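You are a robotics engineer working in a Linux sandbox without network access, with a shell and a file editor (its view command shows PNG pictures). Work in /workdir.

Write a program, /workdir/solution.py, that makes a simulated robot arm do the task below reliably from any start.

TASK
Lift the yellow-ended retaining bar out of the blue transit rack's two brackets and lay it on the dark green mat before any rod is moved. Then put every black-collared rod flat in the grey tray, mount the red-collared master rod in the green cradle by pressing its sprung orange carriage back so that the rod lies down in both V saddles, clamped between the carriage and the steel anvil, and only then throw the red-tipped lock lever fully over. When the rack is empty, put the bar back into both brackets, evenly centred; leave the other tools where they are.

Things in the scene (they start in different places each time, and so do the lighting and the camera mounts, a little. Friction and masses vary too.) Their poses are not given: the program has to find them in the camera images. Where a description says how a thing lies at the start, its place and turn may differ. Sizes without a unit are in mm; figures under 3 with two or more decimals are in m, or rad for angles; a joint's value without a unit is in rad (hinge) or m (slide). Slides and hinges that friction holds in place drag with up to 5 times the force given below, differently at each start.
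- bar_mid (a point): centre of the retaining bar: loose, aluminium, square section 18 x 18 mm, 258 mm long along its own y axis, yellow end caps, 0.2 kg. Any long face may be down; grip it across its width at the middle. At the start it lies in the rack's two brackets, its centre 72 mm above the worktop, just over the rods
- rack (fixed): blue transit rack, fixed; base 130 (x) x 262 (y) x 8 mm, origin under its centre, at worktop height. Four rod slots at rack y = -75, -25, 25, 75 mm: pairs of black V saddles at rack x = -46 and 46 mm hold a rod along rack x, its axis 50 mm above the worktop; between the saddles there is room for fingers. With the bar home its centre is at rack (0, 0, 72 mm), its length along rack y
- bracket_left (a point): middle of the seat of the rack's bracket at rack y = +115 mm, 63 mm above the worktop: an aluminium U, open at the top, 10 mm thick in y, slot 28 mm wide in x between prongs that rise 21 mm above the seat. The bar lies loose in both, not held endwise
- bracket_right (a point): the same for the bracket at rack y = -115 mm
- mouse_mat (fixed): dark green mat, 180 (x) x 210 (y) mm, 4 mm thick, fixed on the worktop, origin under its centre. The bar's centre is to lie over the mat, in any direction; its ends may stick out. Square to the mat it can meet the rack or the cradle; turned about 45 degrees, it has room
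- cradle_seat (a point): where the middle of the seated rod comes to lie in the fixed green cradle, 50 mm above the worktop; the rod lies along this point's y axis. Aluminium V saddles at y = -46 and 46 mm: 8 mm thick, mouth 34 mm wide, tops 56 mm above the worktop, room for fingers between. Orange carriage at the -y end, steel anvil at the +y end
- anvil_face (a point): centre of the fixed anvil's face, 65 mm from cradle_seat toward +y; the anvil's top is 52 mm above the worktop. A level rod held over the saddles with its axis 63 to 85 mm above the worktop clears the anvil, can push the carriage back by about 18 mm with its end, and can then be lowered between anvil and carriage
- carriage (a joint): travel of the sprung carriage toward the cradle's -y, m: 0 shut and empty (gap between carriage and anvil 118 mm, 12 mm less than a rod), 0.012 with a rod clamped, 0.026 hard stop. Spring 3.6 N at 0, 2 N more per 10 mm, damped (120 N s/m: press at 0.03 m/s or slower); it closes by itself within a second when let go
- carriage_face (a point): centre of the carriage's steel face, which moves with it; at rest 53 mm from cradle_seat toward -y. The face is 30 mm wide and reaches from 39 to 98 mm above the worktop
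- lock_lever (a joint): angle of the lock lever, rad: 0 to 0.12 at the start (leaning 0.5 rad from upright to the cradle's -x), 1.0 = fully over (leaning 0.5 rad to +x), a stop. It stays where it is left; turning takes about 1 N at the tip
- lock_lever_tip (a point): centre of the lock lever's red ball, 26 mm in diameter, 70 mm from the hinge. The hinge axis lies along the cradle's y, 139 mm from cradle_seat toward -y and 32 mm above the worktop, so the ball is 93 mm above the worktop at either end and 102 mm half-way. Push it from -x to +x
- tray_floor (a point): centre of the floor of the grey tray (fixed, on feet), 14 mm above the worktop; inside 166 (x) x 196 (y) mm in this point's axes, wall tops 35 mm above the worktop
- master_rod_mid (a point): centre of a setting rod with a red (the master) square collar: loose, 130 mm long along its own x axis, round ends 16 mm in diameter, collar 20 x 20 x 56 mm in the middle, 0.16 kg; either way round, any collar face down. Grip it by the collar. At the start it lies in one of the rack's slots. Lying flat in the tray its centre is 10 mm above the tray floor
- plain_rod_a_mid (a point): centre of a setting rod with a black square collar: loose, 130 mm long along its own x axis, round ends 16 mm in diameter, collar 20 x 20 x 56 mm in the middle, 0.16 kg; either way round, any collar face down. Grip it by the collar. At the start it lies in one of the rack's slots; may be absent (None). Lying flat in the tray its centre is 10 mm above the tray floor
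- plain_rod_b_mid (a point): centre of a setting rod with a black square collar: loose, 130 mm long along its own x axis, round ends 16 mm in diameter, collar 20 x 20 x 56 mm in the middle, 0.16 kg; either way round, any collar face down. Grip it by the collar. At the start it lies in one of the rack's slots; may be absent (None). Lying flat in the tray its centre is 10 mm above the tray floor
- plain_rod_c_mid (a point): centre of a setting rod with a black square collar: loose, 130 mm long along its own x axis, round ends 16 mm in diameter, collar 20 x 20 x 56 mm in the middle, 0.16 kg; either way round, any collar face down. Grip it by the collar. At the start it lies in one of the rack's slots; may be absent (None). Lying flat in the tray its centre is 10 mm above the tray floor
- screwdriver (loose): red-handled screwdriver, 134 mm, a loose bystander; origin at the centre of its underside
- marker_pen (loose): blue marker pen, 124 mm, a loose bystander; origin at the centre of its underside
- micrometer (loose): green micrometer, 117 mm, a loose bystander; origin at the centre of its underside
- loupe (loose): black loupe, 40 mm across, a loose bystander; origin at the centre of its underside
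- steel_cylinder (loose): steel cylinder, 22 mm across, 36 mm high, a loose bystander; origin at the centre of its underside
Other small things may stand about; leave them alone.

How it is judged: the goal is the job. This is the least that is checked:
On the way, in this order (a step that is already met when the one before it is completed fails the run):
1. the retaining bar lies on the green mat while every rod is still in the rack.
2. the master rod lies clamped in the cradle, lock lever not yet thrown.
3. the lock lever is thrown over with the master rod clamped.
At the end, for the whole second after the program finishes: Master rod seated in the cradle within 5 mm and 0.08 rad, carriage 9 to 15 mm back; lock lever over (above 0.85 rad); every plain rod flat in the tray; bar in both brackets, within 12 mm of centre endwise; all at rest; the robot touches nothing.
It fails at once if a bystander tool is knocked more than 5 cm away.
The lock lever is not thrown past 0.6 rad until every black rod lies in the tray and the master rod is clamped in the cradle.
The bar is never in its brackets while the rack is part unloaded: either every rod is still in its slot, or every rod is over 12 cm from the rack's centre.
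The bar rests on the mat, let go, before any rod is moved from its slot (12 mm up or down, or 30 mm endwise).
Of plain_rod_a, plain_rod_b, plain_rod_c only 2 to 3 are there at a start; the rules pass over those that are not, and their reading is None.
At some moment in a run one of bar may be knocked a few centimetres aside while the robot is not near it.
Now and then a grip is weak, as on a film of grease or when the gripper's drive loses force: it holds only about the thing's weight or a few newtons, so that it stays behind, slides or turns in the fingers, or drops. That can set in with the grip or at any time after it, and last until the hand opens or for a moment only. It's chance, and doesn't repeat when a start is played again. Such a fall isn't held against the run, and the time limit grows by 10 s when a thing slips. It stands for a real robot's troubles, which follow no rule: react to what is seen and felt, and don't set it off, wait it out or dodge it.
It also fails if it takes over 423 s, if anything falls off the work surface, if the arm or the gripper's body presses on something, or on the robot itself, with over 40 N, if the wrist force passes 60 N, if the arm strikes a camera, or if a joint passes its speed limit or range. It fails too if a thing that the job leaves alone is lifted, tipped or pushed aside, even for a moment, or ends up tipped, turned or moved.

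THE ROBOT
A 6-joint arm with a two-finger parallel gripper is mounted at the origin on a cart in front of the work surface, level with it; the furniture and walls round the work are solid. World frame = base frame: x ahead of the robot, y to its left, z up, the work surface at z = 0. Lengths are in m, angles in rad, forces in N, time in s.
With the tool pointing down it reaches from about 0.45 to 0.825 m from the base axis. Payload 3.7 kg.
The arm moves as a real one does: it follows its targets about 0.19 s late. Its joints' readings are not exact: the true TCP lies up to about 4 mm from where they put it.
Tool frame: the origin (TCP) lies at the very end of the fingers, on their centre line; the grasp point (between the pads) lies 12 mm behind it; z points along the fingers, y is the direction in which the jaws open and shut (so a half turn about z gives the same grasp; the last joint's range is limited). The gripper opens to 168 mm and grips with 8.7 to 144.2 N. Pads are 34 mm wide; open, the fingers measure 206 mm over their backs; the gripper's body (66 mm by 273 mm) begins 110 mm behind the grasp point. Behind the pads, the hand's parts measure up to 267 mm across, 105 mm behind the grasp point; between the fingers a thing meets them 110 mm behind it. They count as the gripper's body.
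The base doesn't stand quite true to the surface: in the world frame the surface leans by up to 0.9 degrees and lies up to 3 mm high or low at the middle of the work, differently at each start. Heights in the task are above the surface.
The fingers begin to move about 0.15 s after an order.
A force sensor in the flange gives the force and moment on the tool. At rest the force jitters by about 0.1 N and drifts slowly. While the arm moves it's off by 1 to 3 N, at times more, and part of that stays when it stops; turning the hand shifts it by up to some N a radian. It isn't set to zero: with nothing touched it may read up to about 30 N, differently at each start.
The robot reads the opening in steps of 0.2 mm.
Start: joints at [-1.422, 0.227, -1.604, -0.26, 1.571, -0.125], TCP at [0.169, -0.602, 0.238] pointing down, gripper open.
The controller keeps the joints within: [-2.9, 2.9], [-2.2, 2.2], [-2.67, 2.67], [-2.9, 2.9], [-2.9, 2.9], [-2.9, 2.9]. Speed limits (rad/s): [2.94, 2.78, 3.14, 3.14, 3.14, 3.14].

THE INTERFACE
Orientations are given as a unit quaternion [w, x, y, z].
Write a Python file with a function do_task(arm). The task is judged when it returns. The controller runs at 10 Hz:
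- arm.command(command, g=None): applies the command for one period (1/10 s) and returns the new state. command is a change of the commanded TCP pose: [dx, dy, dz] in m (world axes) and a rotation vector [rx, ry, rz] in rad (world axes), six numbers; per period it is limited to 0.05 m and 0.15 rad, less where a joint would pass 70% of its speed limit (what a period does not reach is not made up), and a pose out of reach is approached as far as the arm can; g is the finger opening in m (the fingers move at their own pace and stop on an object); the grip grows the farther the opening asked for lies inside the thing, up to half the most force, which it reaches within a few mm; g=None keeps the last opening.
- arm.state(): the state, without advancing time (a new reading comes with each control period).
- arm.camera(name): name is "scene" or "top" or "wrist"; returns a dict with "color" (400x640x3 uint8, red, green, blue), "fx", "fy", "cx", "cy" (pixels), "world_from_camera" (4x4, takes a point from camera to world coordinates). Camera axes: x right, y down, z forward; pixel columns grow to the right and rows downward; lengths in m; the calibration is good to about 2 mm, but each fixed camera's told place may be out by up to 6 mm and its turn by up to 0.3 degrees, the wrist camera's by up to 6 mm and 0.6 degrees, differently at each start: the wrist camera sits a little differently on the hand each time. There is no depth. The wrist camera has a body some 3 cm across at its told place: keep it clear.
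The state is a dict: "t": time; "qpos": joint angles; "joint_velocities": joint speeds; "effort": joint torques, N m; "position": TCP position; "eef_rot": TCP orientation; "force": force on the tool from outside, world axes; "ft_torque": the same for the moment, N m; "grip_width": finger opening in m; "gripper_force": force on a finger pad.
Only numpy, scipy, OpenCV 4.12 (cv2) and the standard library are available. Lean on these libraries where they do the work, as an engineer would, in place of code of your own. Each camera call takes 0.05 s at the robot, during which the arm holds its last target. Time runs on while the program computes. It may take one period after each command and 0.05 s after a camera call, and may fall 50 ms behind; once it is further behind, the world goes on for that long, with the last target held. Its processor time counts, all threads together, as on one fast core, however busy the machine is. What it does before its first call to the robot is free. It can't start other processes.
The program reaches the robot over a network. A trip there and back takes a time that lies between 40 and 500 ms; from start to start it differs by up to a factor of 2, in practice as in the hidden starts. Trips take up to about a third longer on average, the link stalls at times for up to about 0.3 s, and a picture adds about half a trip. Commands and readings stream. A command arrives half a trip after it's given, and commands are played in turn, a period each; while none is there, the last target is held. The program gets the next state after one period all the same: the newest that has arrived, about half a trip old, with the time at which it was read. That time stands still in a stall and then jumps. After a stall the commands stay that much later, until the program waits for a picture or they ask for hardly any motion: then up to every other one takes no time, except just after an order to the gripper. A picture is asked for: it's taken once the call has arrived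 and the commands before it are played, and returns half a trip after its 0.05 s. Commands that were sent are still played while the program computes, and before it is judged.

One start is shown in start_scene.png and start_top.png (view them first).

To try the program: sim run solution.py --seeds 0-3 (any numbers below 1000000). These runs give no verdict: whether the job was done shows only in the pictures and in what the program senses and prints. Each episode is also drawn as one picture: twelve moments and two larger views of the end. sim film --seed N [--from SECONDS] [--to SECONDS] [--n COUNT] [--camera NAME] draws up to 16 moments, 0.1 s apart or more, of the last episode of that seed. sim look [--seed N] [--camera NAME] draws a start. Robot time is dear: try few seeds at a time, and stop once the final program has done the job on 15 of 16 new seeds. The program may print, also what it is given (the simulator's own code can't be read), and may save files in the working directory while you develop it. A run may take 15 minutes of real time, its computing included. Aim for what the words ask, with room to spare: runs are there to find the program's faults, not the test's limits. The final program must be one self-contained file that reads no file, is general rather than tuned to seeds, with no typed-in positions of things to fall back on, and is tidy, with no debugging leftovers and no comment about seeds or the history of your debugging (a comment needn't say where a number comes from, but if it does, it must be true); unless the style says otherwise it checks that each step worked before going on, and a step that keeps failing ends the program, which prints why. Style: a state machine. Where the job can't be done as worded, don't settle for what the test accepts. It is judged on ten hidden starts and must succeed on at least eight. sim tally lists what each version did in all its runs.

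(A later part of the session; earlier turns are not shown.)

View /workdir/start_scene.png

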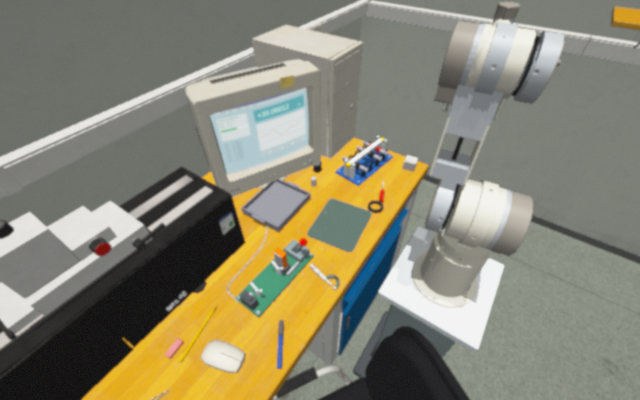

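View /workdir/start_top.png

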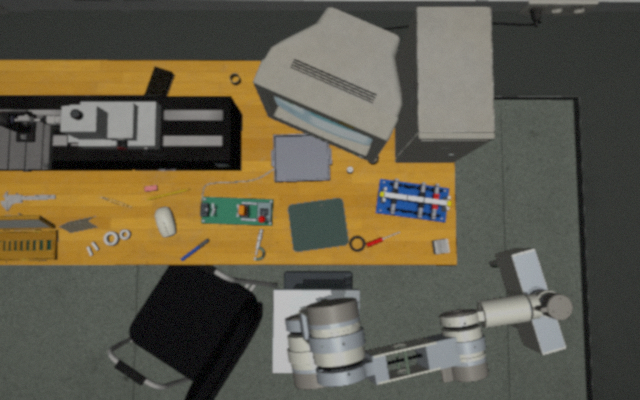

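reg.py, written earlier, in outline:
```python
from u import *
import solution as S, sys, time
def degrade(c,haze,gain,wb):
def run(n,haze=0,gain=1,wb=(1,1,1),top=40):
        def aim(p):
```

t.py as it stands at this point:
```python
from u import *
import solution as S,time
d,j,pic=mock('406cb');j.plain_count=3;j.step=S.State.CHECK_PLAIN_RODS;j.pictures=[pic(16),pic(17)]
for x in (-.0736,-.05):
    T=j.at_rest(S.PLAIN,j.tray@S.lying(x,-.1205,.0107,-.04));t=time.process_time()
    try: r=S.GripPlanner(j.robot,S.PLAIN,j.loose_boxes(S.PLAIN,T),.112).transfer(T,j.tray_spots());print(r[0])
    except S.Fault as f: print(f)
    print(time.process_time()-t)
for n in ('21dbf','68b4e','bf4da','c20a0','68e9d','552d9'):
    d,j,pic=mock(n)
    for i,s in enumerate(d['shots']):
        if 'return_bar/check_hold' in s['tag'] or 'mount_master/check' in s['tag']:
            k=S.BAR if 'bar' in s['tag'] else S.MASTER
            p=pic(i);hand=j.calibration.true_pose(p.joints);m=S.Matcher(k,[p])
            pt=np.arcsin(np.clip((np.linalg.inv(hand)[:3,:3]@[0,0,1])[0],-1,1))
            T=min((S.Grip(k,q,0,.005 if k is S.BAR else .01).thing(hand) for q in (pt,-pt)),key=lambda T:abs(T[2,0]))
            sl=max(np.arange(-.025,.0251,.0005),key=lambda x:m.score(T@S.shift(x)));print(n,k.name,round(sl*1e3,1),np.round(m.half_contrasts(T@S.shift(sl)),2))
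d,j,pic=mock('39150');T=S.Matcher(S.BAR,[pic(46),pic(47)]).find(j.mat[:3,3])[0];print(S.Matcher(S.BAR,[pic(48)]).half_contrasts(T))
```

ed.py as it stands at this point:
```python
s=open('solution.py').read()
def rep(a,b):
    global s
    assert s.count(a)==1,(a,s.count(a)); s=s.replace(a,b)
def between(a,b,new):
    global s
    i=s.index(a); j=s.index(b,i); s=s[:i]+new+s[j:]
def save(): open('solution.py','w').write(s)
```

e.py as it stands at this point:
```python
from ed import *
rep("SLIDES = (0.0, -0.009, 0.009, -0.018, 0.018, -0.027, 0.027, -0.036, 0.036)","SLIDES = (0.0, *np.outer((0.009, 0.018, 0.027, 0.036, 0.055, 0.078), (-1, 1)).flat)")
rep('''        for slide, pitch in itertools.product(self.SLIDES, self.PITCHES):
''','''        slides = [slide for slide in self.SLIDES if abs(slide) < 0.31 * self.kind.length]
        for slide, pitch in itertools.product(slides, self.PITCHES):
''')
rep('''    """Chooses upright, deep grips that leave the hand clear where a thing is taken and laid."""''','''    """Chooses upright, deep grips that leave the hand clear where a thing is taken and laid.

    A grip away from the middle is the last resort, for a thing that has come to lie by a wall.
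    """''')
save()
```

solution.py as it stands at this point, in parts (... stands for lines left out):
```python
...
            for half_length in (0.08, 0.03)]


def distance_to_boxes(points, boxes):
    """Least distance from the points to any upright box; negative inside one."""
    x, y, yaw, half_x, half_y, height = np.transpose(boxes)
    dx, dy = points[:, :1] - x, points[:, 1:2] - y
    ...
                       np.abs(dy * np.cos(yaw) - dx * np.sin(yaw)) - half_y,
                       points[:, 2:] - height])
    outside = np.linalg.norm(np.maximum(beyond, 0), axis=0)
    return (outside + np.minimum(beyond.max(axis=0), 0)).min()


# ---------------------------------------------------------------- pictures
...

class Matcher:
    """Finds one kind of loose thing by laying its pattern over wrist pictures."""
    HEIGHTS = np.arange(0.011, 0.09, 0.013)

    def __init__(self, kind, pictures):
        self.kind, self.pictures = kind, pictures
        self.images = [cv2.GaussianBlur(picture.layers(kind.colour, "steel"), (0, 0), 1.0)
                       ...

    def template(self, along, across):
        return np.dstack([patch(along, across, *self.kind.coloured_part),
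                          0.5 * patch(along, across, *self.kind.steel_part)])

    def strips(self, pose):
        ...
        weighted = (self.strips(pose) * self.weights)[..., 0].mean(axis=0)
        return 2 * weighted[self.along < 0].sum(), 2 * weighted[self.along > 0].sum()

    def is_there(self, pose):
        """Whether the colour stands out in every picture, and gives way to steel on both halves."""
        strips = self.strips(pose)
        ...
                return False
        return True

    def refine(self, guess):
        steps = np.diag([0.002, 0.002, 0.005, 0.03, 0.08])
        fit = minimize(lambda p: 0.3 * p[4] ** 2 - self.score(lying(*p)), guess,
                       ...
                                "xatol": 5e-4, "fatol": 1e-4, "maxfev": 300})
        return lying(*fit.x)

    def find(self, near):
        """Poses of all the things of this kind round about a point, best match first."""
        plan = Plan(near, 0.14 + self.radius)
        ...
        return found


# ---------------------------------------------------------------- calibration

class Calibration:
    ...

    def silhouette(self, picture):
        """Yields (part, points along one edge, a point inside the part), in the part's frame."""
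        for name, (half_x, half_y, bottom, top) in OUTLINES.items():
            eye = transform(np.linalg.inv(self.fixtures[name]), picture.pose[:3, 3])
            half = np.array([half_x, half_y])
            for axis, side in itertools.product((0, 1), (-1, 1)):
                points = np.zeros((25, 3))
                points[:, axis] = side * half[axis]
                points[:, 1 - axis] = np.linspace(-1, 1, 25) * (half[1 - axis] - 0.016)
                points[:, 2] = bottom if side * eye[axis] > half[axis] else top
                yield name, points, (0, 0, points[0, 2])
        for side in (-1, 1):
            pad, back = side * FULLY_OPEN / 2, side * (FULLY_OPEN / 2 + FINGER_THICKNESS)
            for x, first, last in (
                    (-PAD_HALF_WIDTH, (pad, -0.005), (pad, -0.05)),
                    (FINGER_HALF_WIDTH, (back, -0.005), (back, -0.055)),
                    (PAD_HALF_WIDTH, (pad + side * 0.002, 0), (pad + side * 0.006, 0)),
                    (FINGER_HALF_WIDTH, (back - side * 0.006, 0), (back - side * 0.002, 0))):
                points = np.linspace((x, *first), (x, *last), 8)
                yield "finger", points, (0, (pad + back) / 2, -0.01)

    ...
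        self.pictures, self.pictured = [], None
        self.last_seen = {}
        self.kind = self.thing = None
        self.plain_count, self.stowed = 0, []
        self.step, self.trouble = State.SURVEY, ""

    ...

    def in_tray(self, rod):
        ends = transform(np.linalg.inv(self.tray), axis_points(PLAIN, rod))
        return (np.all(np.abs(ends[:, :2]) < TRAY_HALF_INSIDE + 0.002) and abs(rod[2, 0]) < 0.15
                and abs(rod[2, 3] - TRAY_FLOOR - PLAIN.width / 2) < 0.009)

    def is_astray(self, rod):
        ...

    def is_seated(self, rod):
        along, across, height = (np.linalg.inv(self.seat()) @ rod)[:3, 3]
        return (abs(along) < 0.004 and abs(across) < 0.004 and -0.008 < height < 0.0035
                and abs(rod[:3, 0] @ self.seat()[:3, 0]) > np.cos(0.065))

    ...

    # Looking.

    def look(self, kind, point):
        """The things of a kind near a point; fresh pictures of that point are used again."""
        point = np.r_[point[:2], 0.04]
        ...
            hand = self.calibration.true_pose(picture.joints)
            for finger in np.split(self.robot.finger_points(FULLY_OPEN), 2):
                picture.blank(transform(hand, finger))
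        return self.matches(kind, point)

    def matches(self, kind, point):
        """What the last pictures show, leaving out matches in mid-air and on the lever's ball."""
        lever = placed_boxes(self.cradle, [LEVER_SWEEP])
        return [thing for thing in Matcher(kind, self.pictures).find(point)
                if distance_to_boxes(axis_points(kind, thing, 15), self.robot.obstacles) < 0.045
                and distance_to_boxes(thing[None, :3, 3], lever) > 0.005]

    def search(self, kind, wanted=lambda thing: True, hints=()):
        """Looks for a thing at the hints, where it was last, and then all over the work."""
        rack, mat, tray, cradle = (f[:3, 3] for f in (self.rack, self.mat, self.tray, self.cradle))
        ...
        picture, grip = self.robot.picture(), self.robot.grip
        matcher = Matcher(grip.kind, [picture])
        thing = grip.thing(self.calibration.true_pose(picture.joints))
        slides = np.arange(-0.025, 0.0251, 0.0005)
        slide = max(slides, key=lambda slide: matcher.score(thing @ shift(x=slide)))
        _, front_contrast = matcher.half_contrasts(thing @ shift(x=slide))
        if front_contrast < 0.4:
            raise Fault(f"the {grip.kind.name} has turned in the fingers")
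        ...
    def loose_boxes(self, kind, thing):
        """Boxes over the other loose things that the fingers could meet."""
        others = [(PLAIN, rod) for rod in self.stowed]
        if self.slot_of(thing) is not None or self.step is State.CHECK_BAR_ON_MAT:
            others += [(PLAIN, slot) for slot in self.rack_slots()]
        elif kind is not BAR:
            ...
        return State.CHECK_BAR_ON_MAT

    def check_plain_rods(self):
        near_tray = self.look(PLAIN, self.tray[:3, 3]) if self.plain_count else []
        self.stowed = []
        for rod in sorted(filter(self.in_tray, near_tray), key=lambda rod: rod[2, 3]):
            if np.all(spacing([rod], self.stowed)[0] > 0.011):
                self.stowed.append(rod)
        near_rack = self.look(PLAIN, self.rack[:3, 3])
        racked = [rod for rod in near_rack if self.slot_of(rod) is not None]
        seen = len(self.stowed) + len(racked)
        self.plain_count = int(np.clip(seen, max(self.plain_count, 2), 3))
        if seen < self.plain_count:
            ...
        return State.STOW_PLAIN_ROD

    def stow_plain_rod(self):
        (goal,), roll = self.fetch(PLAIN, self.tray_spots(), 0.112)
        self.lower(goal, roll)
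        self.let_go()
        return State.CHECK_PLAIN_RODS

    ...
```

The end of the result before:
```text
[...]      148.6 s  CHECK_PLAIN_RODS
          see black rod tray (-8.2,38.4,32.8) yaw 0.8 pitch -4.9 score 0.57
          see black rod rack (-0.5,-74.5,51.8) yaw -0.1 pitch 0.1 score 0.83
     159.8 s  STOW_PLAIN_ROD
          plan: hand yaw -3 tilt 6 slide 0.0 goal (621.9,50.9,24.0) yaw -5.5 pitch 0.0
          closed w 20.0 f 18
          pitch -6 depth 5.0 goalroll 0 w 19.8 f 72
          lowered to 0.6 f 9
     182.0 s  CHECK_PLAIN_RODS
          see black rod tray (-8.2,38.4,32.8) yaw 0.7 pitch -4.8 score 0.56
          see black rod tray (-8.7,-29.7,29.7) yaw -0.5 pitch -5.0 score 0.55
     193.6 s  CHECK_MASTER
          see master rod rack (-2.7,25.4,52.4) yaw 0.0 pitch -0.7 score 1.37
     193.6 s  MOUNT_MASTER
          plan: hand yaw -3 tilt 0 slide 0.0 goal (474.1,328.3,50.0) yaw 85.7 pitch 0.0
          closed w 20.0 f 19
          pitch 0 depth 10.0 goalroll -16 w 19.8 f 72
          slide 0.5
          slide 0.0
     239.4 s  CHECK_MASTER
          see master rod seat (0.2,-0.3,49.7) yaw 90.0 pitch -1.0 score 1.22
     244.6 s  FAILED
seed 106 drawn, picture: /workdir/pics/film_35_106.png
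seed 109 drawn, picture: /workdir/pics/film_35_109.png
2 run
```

```bash
cd /workdir; cat > t.py <<'E'
from reg import *
d,j,pic=mock('bd525');o=[]
for i in (3,4,5,d['n']-1):
    p=pic(i);im=cv2.resize(bgr(d['shots'][i]),None,fx=2,fy=2,interpolation=cv2.INTER_CUBIC)
    for name,pts,seen,n in j.calibration.measure_edges(p,8):
        if name=='cradle':
            for b in seen: cv2.circle(im,tuple((2*b+.5).astype(int).tolist()),2,(0,0,255),-1)
    for name,pts,_ in j.calibration.silhouette(p):
        if name=='cradle':
            for b in p.project(S.transform(j.calibration.frame(name,p),pts)): cv2.circle(im,tuple((2*b+.5).astype(int).tolist()),1,(255,255,0),-1)
    o.append(im[:640,{3:0,4:300}.get(i,280):][:,:800])
cv2.imwrite('m.png',np.vstack([np.hstack(o[:2]),np.hstack(o[2:])]))
d,j,pic=mock('8a112')
i=[k for k,s in enumerate(d['shots']) if 76<s['t']<84][0];P=[pic(i),pic(i+1)];print(i,[round(s['t']) for s in d['shots']])
m=S.Matcher(S.PLAIN,P)
def crit(m,pose):
    strips=m.strips(pose);c=(strips*m.weights)[...,0].sum(axis=(1,2));o=list(c)
    for half in (m.along<0,m.along>0):
        col,st=(strips[:,half&(m.weights[...,p]>0)].mean(axis=(0,1)) for p in (0,1));o+=[col[0],st[0],st[1]]
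    return np.round(o,2)
for s in j.rack_slots():
    T=m.refine(np.array([*s[:3,3],S.heading(s),0]));print(desc(j,T),round(m.score(T),2),crit(m,T))
o=[np.hstack([p.rgb[...,::-1],np.dstack([p.maps['steel']*0,p.maps['steel'],p.maps['black']])*255]) for p in P+[pic(18)]]
cv2.imwrite('m2.png',np.vstack(o).astype(np.uint8))
E
OMP_NUM_THREADS=1 python t.py
```

View /workdir/m.png

View /workdir/m2.png

```text
14 [0, 1, 6, 11, 14, 18, 21, 25, 28, 33, 45, 48, 53, 74, 76, 81, 83, 107, 110, 114, 117, 122, 124, 151, 153, 158, 160, 184, 187, 192, 194, 211, 218, 243, 245]
rack(3.4,74.8,56.4) y-0 p2 0.38 [0.09 0.33 0.27 0.15 0.42 0.34 0.02 0.42]
rack(-1.4,25.6,55.5) y-0 p1 0.24 [0.07 0.   0.08 0.15 0.43 0.16 0.03 0.45]
rack(3.6,-23.3,56.3) y1 p3 0.4 [0.09 0.36 0.27 0.15 0.42 0.38 0.03 0.43]
rack(0.9,-69.2,66.5) y-1 p-3 0.46 [0.04 0.52 0.37 0.16 0.38 0.42 0.05 0.43]
```

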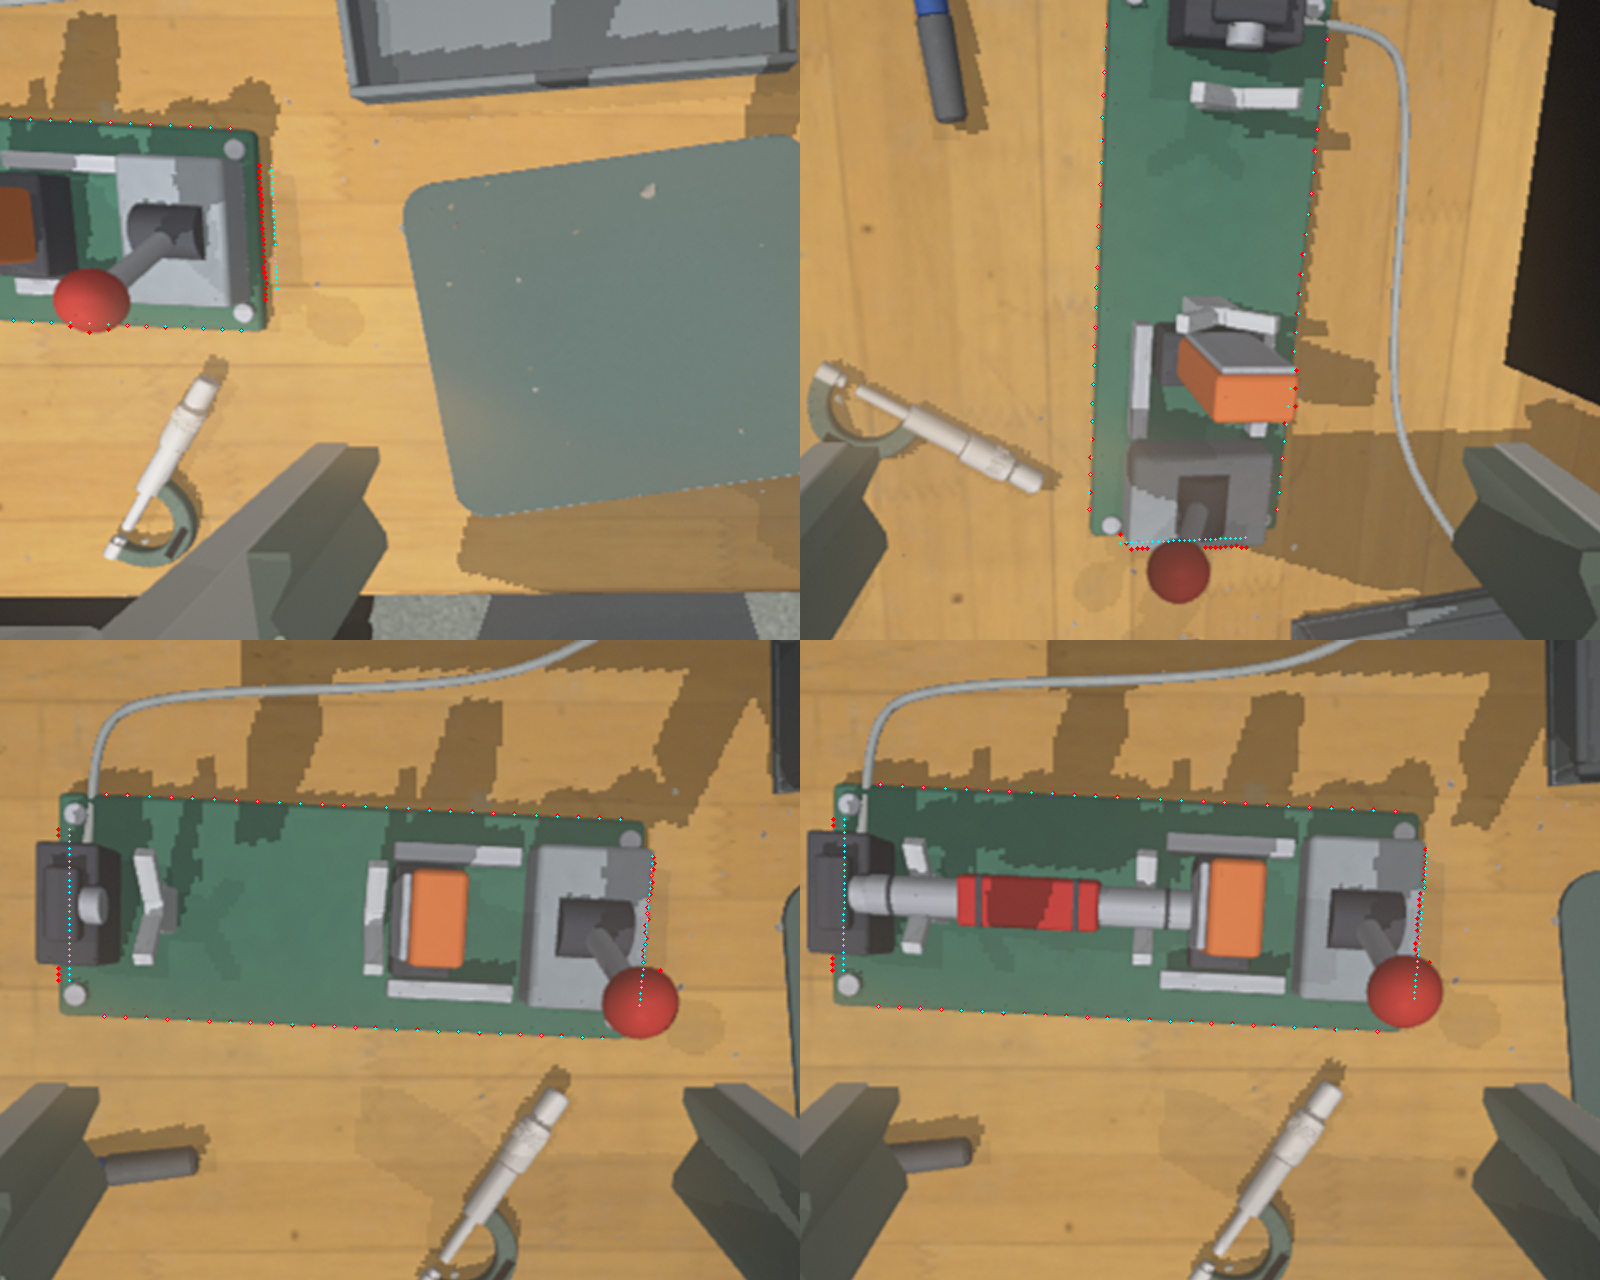

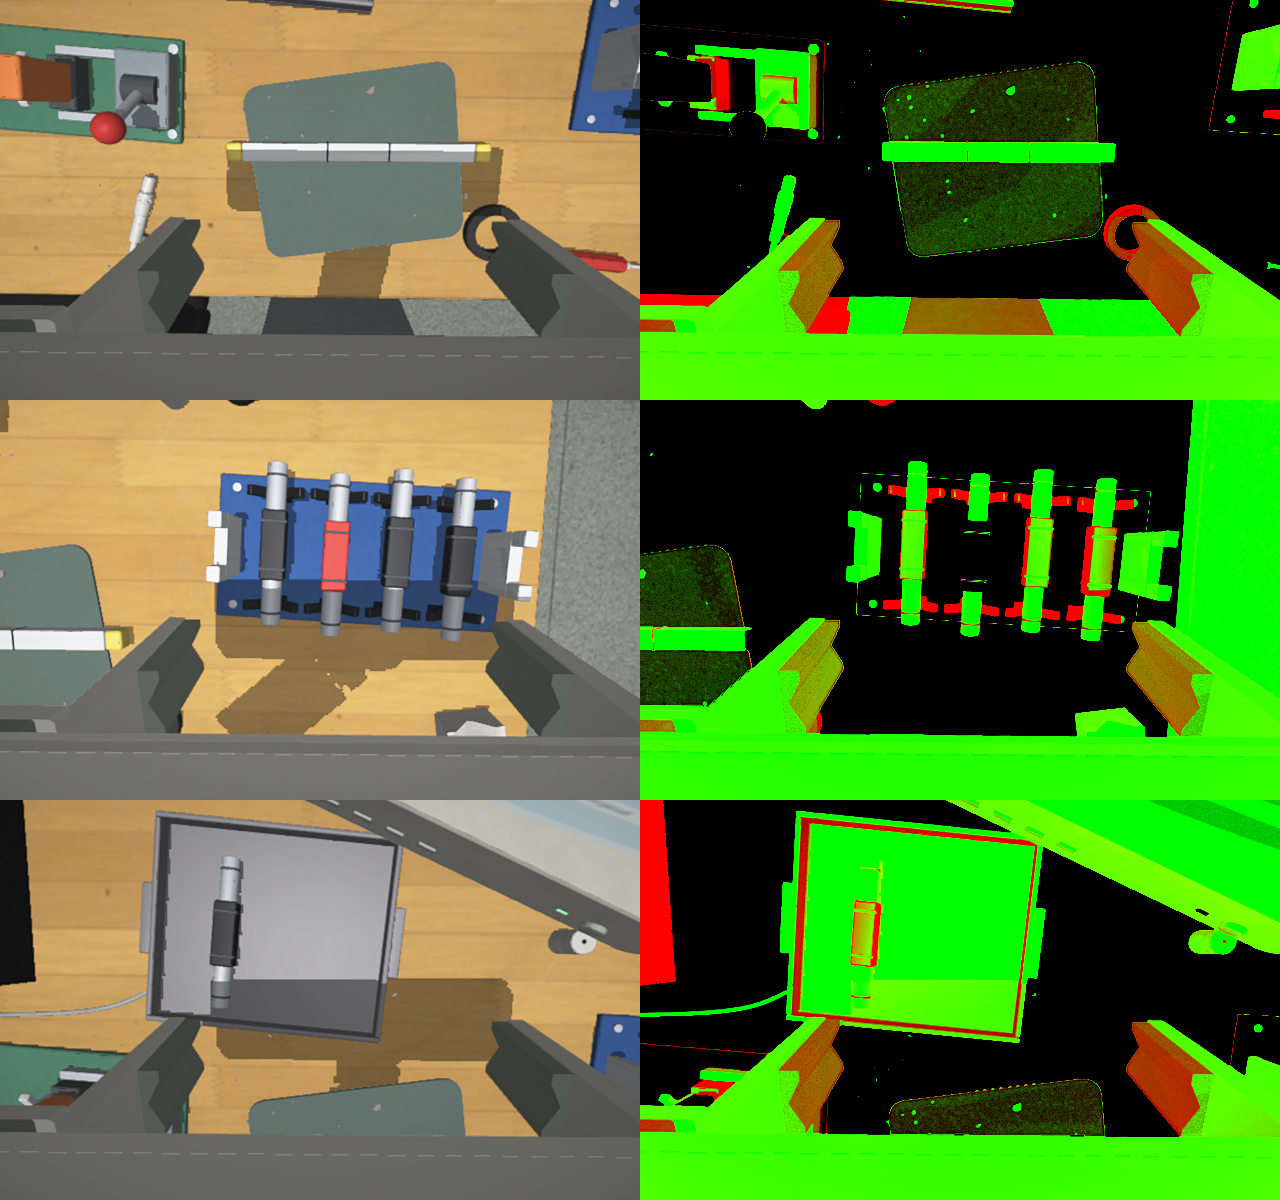

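```bash
cd /workdir; cat > e.py <<'E'
from ed import *
rep('''def distance_to_boxes(points, boxes):
    """Least distance from the points to any upright box; negative inside one."""''','''def distances_to_boxes(points, boxes):
    """Each point's distance to the nearest upright box; negative inside one."""''')
rep('''    return (outside + np.minimum(beyond.max(axis=0), 0)).min()
''','''    return (outside + np.minimum(beyond.max(axis=0), 0)).min(axis=1)


def distance_to_boxes(points, boxes):
    return distances_to_boxes(points, boxes).min()
''')
between('''        for name, (half_x, half_y, bottom, top) in OUTLINES.items():
            eye''','''        for side in (-1, 1):
            pad, back''','''        for name, (half_x, half_y, bottom, top) in OUTLINES.items():
            eye = transform(np.linalg.inv(self.fixtures[name]), picture.pose[:3, 3])
            half, corner = np.array([half_x, half_y]), 0.016 if name in ("mat", "tray") else 0.007
            origin = shift(y=SEAT_FROM_PLATE_CENTRE if name == "cradle" else 0.0)
            tall_parts = placed_boxes(origin, [box for box in SOLIDS[name] if box[-1] > top])
            for axis, side in itertools.product((0, 1), (-1, 1)):
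                points = np.zeros((25, 3))
                points[:, axis] = side * half[axis]
                points[:, 1 - axis] = np.linspace(-1, 1, 25) * (half[1 - axis] - corner)
                points[:, 2] = bottom if side * eye[axis] > half[axis] else top
                if tall_parts:
                    sight_lines = np.linspace(points, eye, 60)[3:20].reshape(-1, 3)
                    gaps = distances_to_boxes(sight_lines, tall_parts).reshape(-1, len(points))
                    points = points[gaps.min(axis=0) > 0.003]
                if len(points) > 1:
                    yield name, points, (0, 0, points[0, 2])
''')
between('''    def is_there(self, pose):''','''    def refine''','''    def contrasts(self, pose):
        """How well the colour and the steel stand out, in each picture."""
        return ((self.strips(pose) * self.weights).sum(axis=(1, 2)) / self.PART_WEIGHTS).T

    def is_there(self, pose, strictness):
        """Whether the colour stands out in every picture, and gives way to steel on both halves."""
        strips, contrasts = self.strips(pose), self.contrasts(pose)[0] / strictness
        if contrasts.min() < 0.2 or contrasts.mean() < self.kind.least_contrast:
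            return False
        for half in (self.along < 0, self.along > 0):
            coloured, steel = (strips[:, half & (self.weights[..., part] > 0)].mean(axis=(0, 1))
                               for part in (0, 1))
            if coloured[0] - steel[0] < 0.25 * strictness or steel[1] < 0.5:
                return False
        return True

''')
rep('''    HEIGHTS = np.arange(0.011, 0.09, 0.013)
''','''    HEIGHTS = np.arange(0.011, 0.09, 0.013)
    PART_WEIGHTS = (1.0, 0.5)
''')
rep('''                          0.5 * patch(along, across, *self.kind.steel_part)])''','''                          patch(along, across, *self.kind.steel_part)]) * self.PART_WEIGHTS''')
between('''    def find(self, near):''','''# ---------------------------------------------------------------- calibration''','''    def slide_of(self, pose):
        """How far along its axis from this pose the thing matches best."""
        slides = np.arange(-0.025, 0.0251, 0.0005)
        return max(slides, key=lambda slide: self.score(pose @ shift(x=slide)))

    def find(self, near, expected=()):
        """Poses of the things of this kind round about a point; an expected one may be fainter."""
        plan = Plan(near, 0.14 + self.radius)
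        views = [sum(plan.view(picture, image, height + self.kind.width / 2)
                     for picture, image in zip(self.pictures, self.images))
                 for height in self.HEIGHTS]
        peaks = plan.search(views, self.template, self.radius, 6 if self.kind is PLAIN else 3)
        guesses = [(x, y, self.HEIGHTS[view], yaw) for x, y, view, yaw in peaks]
        guesses += [(*pose[:3, 3], heading(pose)) for pose in expected]
        found = []
        for guess in guesses:
            pose = self.refine(np.r_[guess, 0.0])
            is_new = all(np.linalg.norm((pose - other)[:3, 3]) > 0.015 for other in found)
            is_expected = any(lies_at(pose, other, 0.015, 0.015, 0.2) for other in expected)
            if (is_new and 0 < pose[2, 3] < self.kind.highest
                    and self.is_there(pose, 0.55 if is_expected else 1.0)):
                found.append(pose)
        return found


''')
rep('''        slides = np.arange(-0.025, 0.0251, 0.0005)
        slide = max(slides, key=lambda slide: matcher.score(thing @ shift(x=slide)))
''','''        slide = matcher.slide_of(thing)
''')
rep("def look(self, kind, point):","def look(self, kind, point, expected=()):")
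rep("return self.matches(kind, point)\n","return self.matches(kind, point, expected)\n")
rep("def matches(self, kind, point):","def matches(self, kind, point, expected=()):")
rep("Matcher(kind, self.pictures).find(point)\n","Matcher(kind, self.pictures).find(point, expected)\n")
rep('''    def search(self, kind, wanted''','''    def racked_plain_rods(self):
        """A slot holds one if steel ends show and no red; glare can make a black collar grey."""
        plain, master = Matcher(PLAIN, self.pictures), Matcher(MASTER, self.pictures)
        rods = [slot @ shift(x=plain.slide_of(slot)) for slot in self.rack_slots()]
        return [rod for rod in rods
                if plain.contrasts(rod)[1].min() > 0.35 and master.contrasts(rod)[0].max() < 0.3]

    def search(self, kind, wanted''')
rep('''        near_tray = self.look(PLAIN, self.tray[:3, 3]) if self.plain_count else []
''','''        near_tray = self.look(PLAIN, self.tray[:3, 3], self.laid) if self.plain_count else []
''')
rep('''        racked = [rod for rod in near_rack if self.slot_of(rod) is not None]
''','''        racked = self.racked_plain_rods()
''')
rep('''        (goal,), roll = self.fetch(PLAIN, self.tray_spots(), 0.112)
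''','''        (goal,), roll = self.fetch(PLAIN, self.tray_spots(), 0.112)
        self.laid.append(goal)
''')
rep("self.plain_count, self.stowed = 0, []","self.plain_count, self.laid, self.stowed = 0, [], []")
rep('''        return (np.all(np.abs(ends[:, :2]) < TRAY_HALF_INSIDE + 0.002) and abs(rod[2, 0]) < 0.15
                and abs(rod[2, 3] - TRAY_FLOOR - PLAIN.width / 2) < 0.009)''','''        return (np.all(np.abs(ends[:, :2]) < TRAY_HALF_INSIDE + 0.002) and abs(rod[2, 0]) < 0.18
                and -0.009 < rod[2, 3] - TRAY_FLOOR - PLAIN.width / 2 < 0.015)''')
rep("abs(along) < 0.004 and","abs(along) < 0.006 and")
rep("if self.slot_of(thing) is not None or self.step","if self.slot_of(thing) is not None or self.step")
save()
E
python e.py; awk 'length>100{print FILENAME": "FNR": "length": "$0}' solution.py
cat > t.py <<'E'
from reg import *
for n in sys.argv[1:]:
    d,j,pic=mock(n);ref=d['values'].copy()
    first=9 if n=='39150x' else 2
    P=[pic(i) for i in range(2,9)];C=S.Calibration(d['mount'],d['rough']);t=time.process_time();C.fit(P);t=time.process_time()-t
    E=[list(C.measure_edges(p,3)) for p in P]
    ends=sum(len(pts) for m in E for nm,pts,_,_ in m if nm=='cradle' and abs(abs(pts[0,1])-.132)<1e-6)
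    print(n,f'{t:.1f}s',np.round((C.values-ref)[15:]*1e3,1),'cradle end pts',ends)
    j.calibration.set(C.values);j.rack,j.mat,j.tray,pl=(C.fixtures[k] for k in S.OUTLINES);j.cradle=pl@S.shift(y=.036)
    i=9;top=min(d['n'],44);out=[]
    while i<top-1:
        a,b=d['shots'][i:i+2]
        if not(a['tag']==b['tag']=='/picture'): i+=1; continue
        P=[pic(i),pic(i+1)]
        def aim(p):
            s=p.pose[:3,:3]@[0,-.13,1];return p.pose[:3,3]+s*(.04-p.pose[2,3])/s[2]
        near=(aim(P[0])+aim(P[1]))/2
        j.pictures=P;j.pictured=np.r_[near[:2],.04]
        if np.linalg.norm(near[:2]-j.cradle[:2,3])<.06: print('    ',[desc(j,T) for T in j.look(S.MASTER,near)])
        if np.linalg.norm(near[:2]-j.rack[:2,3])<.04:
            f=j.look(S.PLAIN,near);m=S.Matcher(S.PLAIN,P);M=S.Matcher(S.MASTER,P)
            r=[s@S.shift(m.slide_of(s)) for s in j.rack_slots()]
            print('    ',i,' '.join(f"{m.contrasts(T)[1].min():5.2f}/{M.contrasts(T)[0].max():5.2f}" for T in r),len(f),[desc(j,T) for T in j.racked_plain_rods()])
        i+=2
E
export OMP_NUM_THREADS=1; python t.py 21dbf 68b4e bf4da >o_1.txt & python t.py 42de6 c20a0 bd525 >o_2.txt & python t.py 68e9d 552d9 8a112 >o_3.txt & python t.py 406cb 39150 >o_4.txt; wait; cat o_[1-4].txt
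```

```text
21dbf 1.5s [ 0.1 -0.   0.1  0.  -0.   0.5  0.1 -0.   0.6  0.1 -0.1 -0.9] cradle end pts 62
     12 -0.00/ 0.04  0.94/ 0.90  0.93/ 0.03  0.93/ 0.08 2 ['rack(0.5,-25.0,50.0) y-0 p0', 'rack(-1.0,-75.0,50.0) y-0 p0']
     16 -0.00/ 0.03  0.94/ 0.90 -0.03/ 0.00  0.93/ 0.10 1 ['rack(-1.0,-75.0,50.0) y-0 p0']
     20 -0.00/ 0.03  0.94/ 0.90 -0.03/ 0.00 -0.02/ 0.00 0 []
     ['seat(-0.5,-0.4,50.1) y-90 p-0']
     ['seat(-0.5,-0.5,50.1) y-90 p0']
     32 -0.08/ 0.00 -0.12/ 0.00 -0.13/ 0.00 -0.13/ 0.00 0 []
68b4e 1.5s [-0.2  0.  -0.8 -0.2  0.  -0.2 -0.2 -0.1 -0.9 -0.1 -0.1 -0.8] cradle end pts 60
     11  0.92/ 0.05 -0.00/ 0.00  0.91/ 0.03  0.93/ 0.90 2 ['rack(0.0,75.0,50.0) y0 p0', 'rack(-2.5,-25.0,50.0) y0 p0']
     15 -0.00/ 0.00 -0.00/ 0.00  0.91/ 0.02  0.93/ 0.90 1 ['rack(-2.5,-25.0,50.0) y0 p0']
     19 -0.00/ 0.00 -0.00/ 0.00 -0.02/ 0.00  0.93/ 0.90 0 []
     ['seat(-0.6,0.0,47.6) y-90 p-0']
     ['seat(-0.6,-0.1,47.7) y-90 p-1']
     ['seat(-0.6,-0.2,47.7) y-90 p-0']
     32 -0.09/ 0.00 -0.08/ 0.00 -0.08/ 0.00 -0.12/ 0.00 0 []
bf4da 1.4s [ 0.2 -0.1 -0.1  0.2  0.1 -0.   0.3  0.2  0.1  0.2  0.2  0.6] cradle end pts 63
     12  0.92/ 0.12 -0.00/ 0.00  0.92/ 0.05  0.94/ 0.89 2 ['rack(-0.5,75.0,50.0) y0 p0', 'rack(-4.0,-25.0,50.0) y0 p0']
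     16  0.00/ 0.01 -0.00/ 0.00  0.92/ 0.05  0.94/ 0.89 1 ['rack(-4.0,-25.0,50.0) y0 p0']
     20  0.00/ 0.01 -0.00/ 0.00 -0.00/ 0.01  0.94/ 0.89 0 []
     ['seat(-0.5,-0.6,50.4) y90 p-1']
     ['seat(-0.5,-0.6,49.9) y90 p-2']
     34 -0.08/ 0.00 -0.09/ 0.00 -0.09/ 0.00 -0.09/ 0.00 0 []
42de6 1.5s [ 0.1  0.   0.4  0.   0.   0.1  0.1 -0.2 -1.  -0.   0.   1. ] cradle end pts 48
     12  0.90/-0.00  0.91/ 0.00  0.88/ 0.00  0.90/ 0.89 3 ['rack(-3.5,75.0,50.0) y0 p0', 'rack(-3.0,25.0,50.0) y0 p0', 'rack(2.5,-25.0,50.0) y0 p0']
     16 -0.05/-0.00  0.91/ 0.00  0.88/ 0.00  0.90/ 0.89 2 ['rack(-3.0,25.0,50.0) y0 p0', 'rack(2.5,-25.0,50.0) y0 p0']
     20 -0.04/-0.00 -0.04/ 0.00  0.89/ 0.00  0.90/ 0.89 1 ['rack(2.5,-25.0,50.0) y0 p0']
     24 -0.04/-0.00 -0.04/ 0.00 -0.04/ 0.00  0.90/ 0.89 0 []
     ['seat(-0.2,-0.4,50.1) y90 p-0']
     ['seat(-0.3,-0.4,50.2) y90 p-0']
     35 -0.03/ 0.00 -0.03/ 0.00 -0.04/ 0.00 -0.05/ 0.00 0 []
     37 -0.03/ 0.00 -0.03/ 0.00 -0.04/ 0.00 -0.05/ 0.00 0 []
     39 -0.02/ 0.00 -0.03/ 0.00 -0.04/ 0.00 -0.04/ 0.00 0 []
c20a0 1.7s [ 0.1 -0.1  0.2  0.2 -0.1 -0.4  0.2 -0.1  0.1  0.3 -0.1 -0.9] cradle end pts 67
     12  0.92/ 0.88 -0.05/ 0.02  0.84/-0.00  0.82/ 0.00 2 ['rack(1.5,-25.0,50.0) y0 p0', 'rack(-1.0,-75.0,50.0) y0 p0']
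     16  0.92/ 0.88 -0.05/ 0.01 -0.06/ 0.00  0.82/ 0.00 1 ['rack(-1.0,-75.0,50.0) y0 p0']
     20  0.92/ 0.88 -0.05/ 0.02 -0.06/ 0.00  0.06/ 0.00 0 []
     ['seat(-0.4,-0.8,51.8) y-90 p2']
     ['seat(-0.4,-0.6,50.8) y-90 p1']
     33 -0.12/ 0.01  0.05/ 0.00  0.07/ 0.00  0.08/ 0.00 0 []
bd525 1.5s [ 0.1 -0.4 -0.7  0.2 -0.3 -0.8  0.3 -0.4 -0.4  0.8  5.9 -0.5] cradle end pts 40
     12 -0.04/-0.00  0.90/ 0.00  0.91/ 0.89  0.84/-0.00 2 ['rack(-3.0,25.0,50.0) y-0 p0', 'rack(-2.5,-75.0,50.0) y-0 p0']
     16 -0.05/ 0.00 -0.03/ 0.02  0.91/ 0.89  0.84/ 0.00 1 ['rack(-2.5,-75.0,50.0) y-0 p0']
     20 -0.05/ 0.00 -0.03/ 0.02  0.91/ 0.89 -0.07/ 0.00 0 []
     ['seat(-0.4,-1.3,49.9) y90 p-1']
68e9d 1.5s [ 0.1 -0.1  0.6  0.  -0.  -0.1  0.1 -0.2 -0.5  0.  -0.  -0.3] cradle end pts 67
     12  0.93/ 0.87  0.88/ 0.05  0.87/ 0.02  0.88/ 0.05 3 ['rack(-3.0,25.0,50.0) y-0 p0', 'rack(-3.0,-25.0,50.0) y-0 p0', 'rack(-3.5,-75.0,50.0) y-0 p0']
     16  0.93/ 0.87 -0.00/ 0.01  0.87/ 0.03  0.88/ 0.05 2 ['rack(-3.0,-25.0,50.0) y-0 p0', 'rack(-3.5,-75.0,50.0) y-0 p0']
     20  0.93/ 0.87 -0.00/ 0.01 -0.01/ 0.00  0.88/ 0.07 1 ['rack(-3.5,-75.0,50.0) y-0 p0']
     24  0.93/ 0.87 -0.00/ 0.01 -0.01/ 0.00 -0.01/ 0.00 0 []
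     ['seat(-0.5,-0.8,50.2) y-90 p1']
     ['seat(-0.5,-0.7,50.3) y-90 p1']
     36 -0.09/ 0.00 -0.09/ 0.00 -0.09/ 0.00 -0.09/ 0.00 0 []
552d9 1.5s [ 0.4 -0.1  0.2  0.2  0.1  0.2  0.3  0.1 -0.1  0.3  0.3  0.2] cradle end pts 57
     12  0.89/ 0.04 -0.00/ 0.01  0.87/ 0.03  0.93/ 0.89 2 ['rack(-1.0,75.0,50.0) y0 p0', 'rack(0.5,-25.0,50.0) y0 p0']
     16 -0.01/-0.00 -0.00/ 0.01  0.88/ 0.03  0.93/ 0.89 1 ['rack(0.5,-25.0,50.0) y0 p0']
     20 -0.01/ 0.00 -0.00/ 0.01 -0.00/ 0.00  0.93/ 0.89 0 []
     ['seat(-0.1,-0.2,49.9) y-90 p1']
     ['seat(-0.1,-0.1,49.9) y-90 p1']
     32 -0.09/ 0.00 -0.09/ 0.00 -0.09/ 0.00 -0.09/ 0.00 0 []
8a112 1.7s [ 0.   0.  -0.3  0.1  0.1  0.1  0.1  0.   0.5  0.1  0.2  0.5] cradle end pts 60
     10  0.83/ 0.00  0.93/ 0.54  0.84/ 0.01  0.84/ 0.00 2 ['rack(3.0,75.0,50.0) y0 p0', 'rack(3.0,-25.0,50.0) y0 p0', 'rack(0.0,-75.0,50.0) y0 p0']
     15  0.84/ 0.01  0.94/ 0.90  0.85/ 0.01  0.84/ 0.06 2 ['rack(3.0,75.0,50.0) y0 p0', 'rack(3.5,-25.0,50.0) y0 p0', 'rack(-0.5,-75.0,50.0) y0 p0']
     19 -0.01/ 0.00  0.94/ 0.90  0.85/ 0.01  0.84/ 0.06 1 ['rack(3.5,-25.0,50.0) y0 p0', 'rack(-0.5,-75.0,50.0) y0 p0']
     25 -0.01/ 0.01  0.94/ 0.90  0.85/ 0.01  0.84/ 0.06 1 ['rack(3.5,-25.0,50.0) y0 p0', 'rack(-0.5,-75.0,50.0) y0 p0']
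     29 -0.01/ 0.01  0.94/ 0.90  0.85/ 0.01 -0.00/ 0.00 0 ['rack(3.5,-25.0,50.0) y0 p0']
     ['seat(0.2,-0.4,49.9) y90 p-1']
406cb 1.4s [ 0.1 -0.2 -1.1  0.3 -0.  -0.2  0.4  0.2  1.7  0.2  0.1  1.3] cradle end pts 49
     12  0.90/ 0.06  0.92/ 0.01  0.95/ 0.88  0.95/ 0.00 3 ['rack(-2.5,75.0,50.0) y-0 p0', 'rack(-3.0,25.0,50.0) y-0 p0', 'rack(3.0,-75.0,50.0) y-0 p0']
     16 -0.00/ 0.00  0.92/ 0.02  0.95/ 0.88  0.95/ 0.01 2 ['rack(-3.0,25.0,50.0) y-0 p0', 'rack(3.5,-75.0,50.0) y-0 p0']
     26 -0.00/ 0.00  0.92/ 0.02  0.95/ 0.88  0.95/ 0.00 2 ['rack(-3.0,25.0,50.0) y-0 p0', 'rack(3.0,-75.0,50.0) y-0 p0']
     32 -0.00/ 0.00  0.92/ 0.02  0.95/ 0.88  0.95/ 0.01 2 ['rack(-3.0,25.0,50.0) y-0 p0', 'rack(3.0,-75.0,50.0) y-0 p0']
     38 -0.00/ 0.00  0.92/ 0.02  0.95/ 0.88  0.95/ 0.00 2 ['rack(-3.0,25.0,50.0) y-0 p0', 'rack(3.0,-75.0,50.0) y-0 p0']
39150 1.5s [ 0.   0.3  0.9 -0.1  0.2  0.6 -0.1 -0.1  0.4 -0.3  0.1  1.2] cradle end pts 35
     14  0.91/ 0.02  0.96/ 0.88 -0.00/ 0.01  0.89/ 0.04 2 ['rack(-4.0,75.0,50.0) y-0 p0', 'rack(-3.0,-75.0,50.0) y-0 p0']
     18 -0.01/ 0.00  0.96/ 0.88 -0.00/ 0.01  0.89/ 0.04 2 ['rack(-3.0,-75.0,50.0) y-0 p0']
     30 -0.01/ 0.00  0.96/ 0.88 -0.00/ 0.01  0.89/ 0.04 1 ['rack(-3.0,-75.0,50.0) y-0 p0']
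     34 -0.01/ 0.00  0.96/ 0.88 -0.00/ 0.01 -0.00/ 0.00 0 []
     ['seat(0.0,-1.4,51.2) y-90 p1']
```

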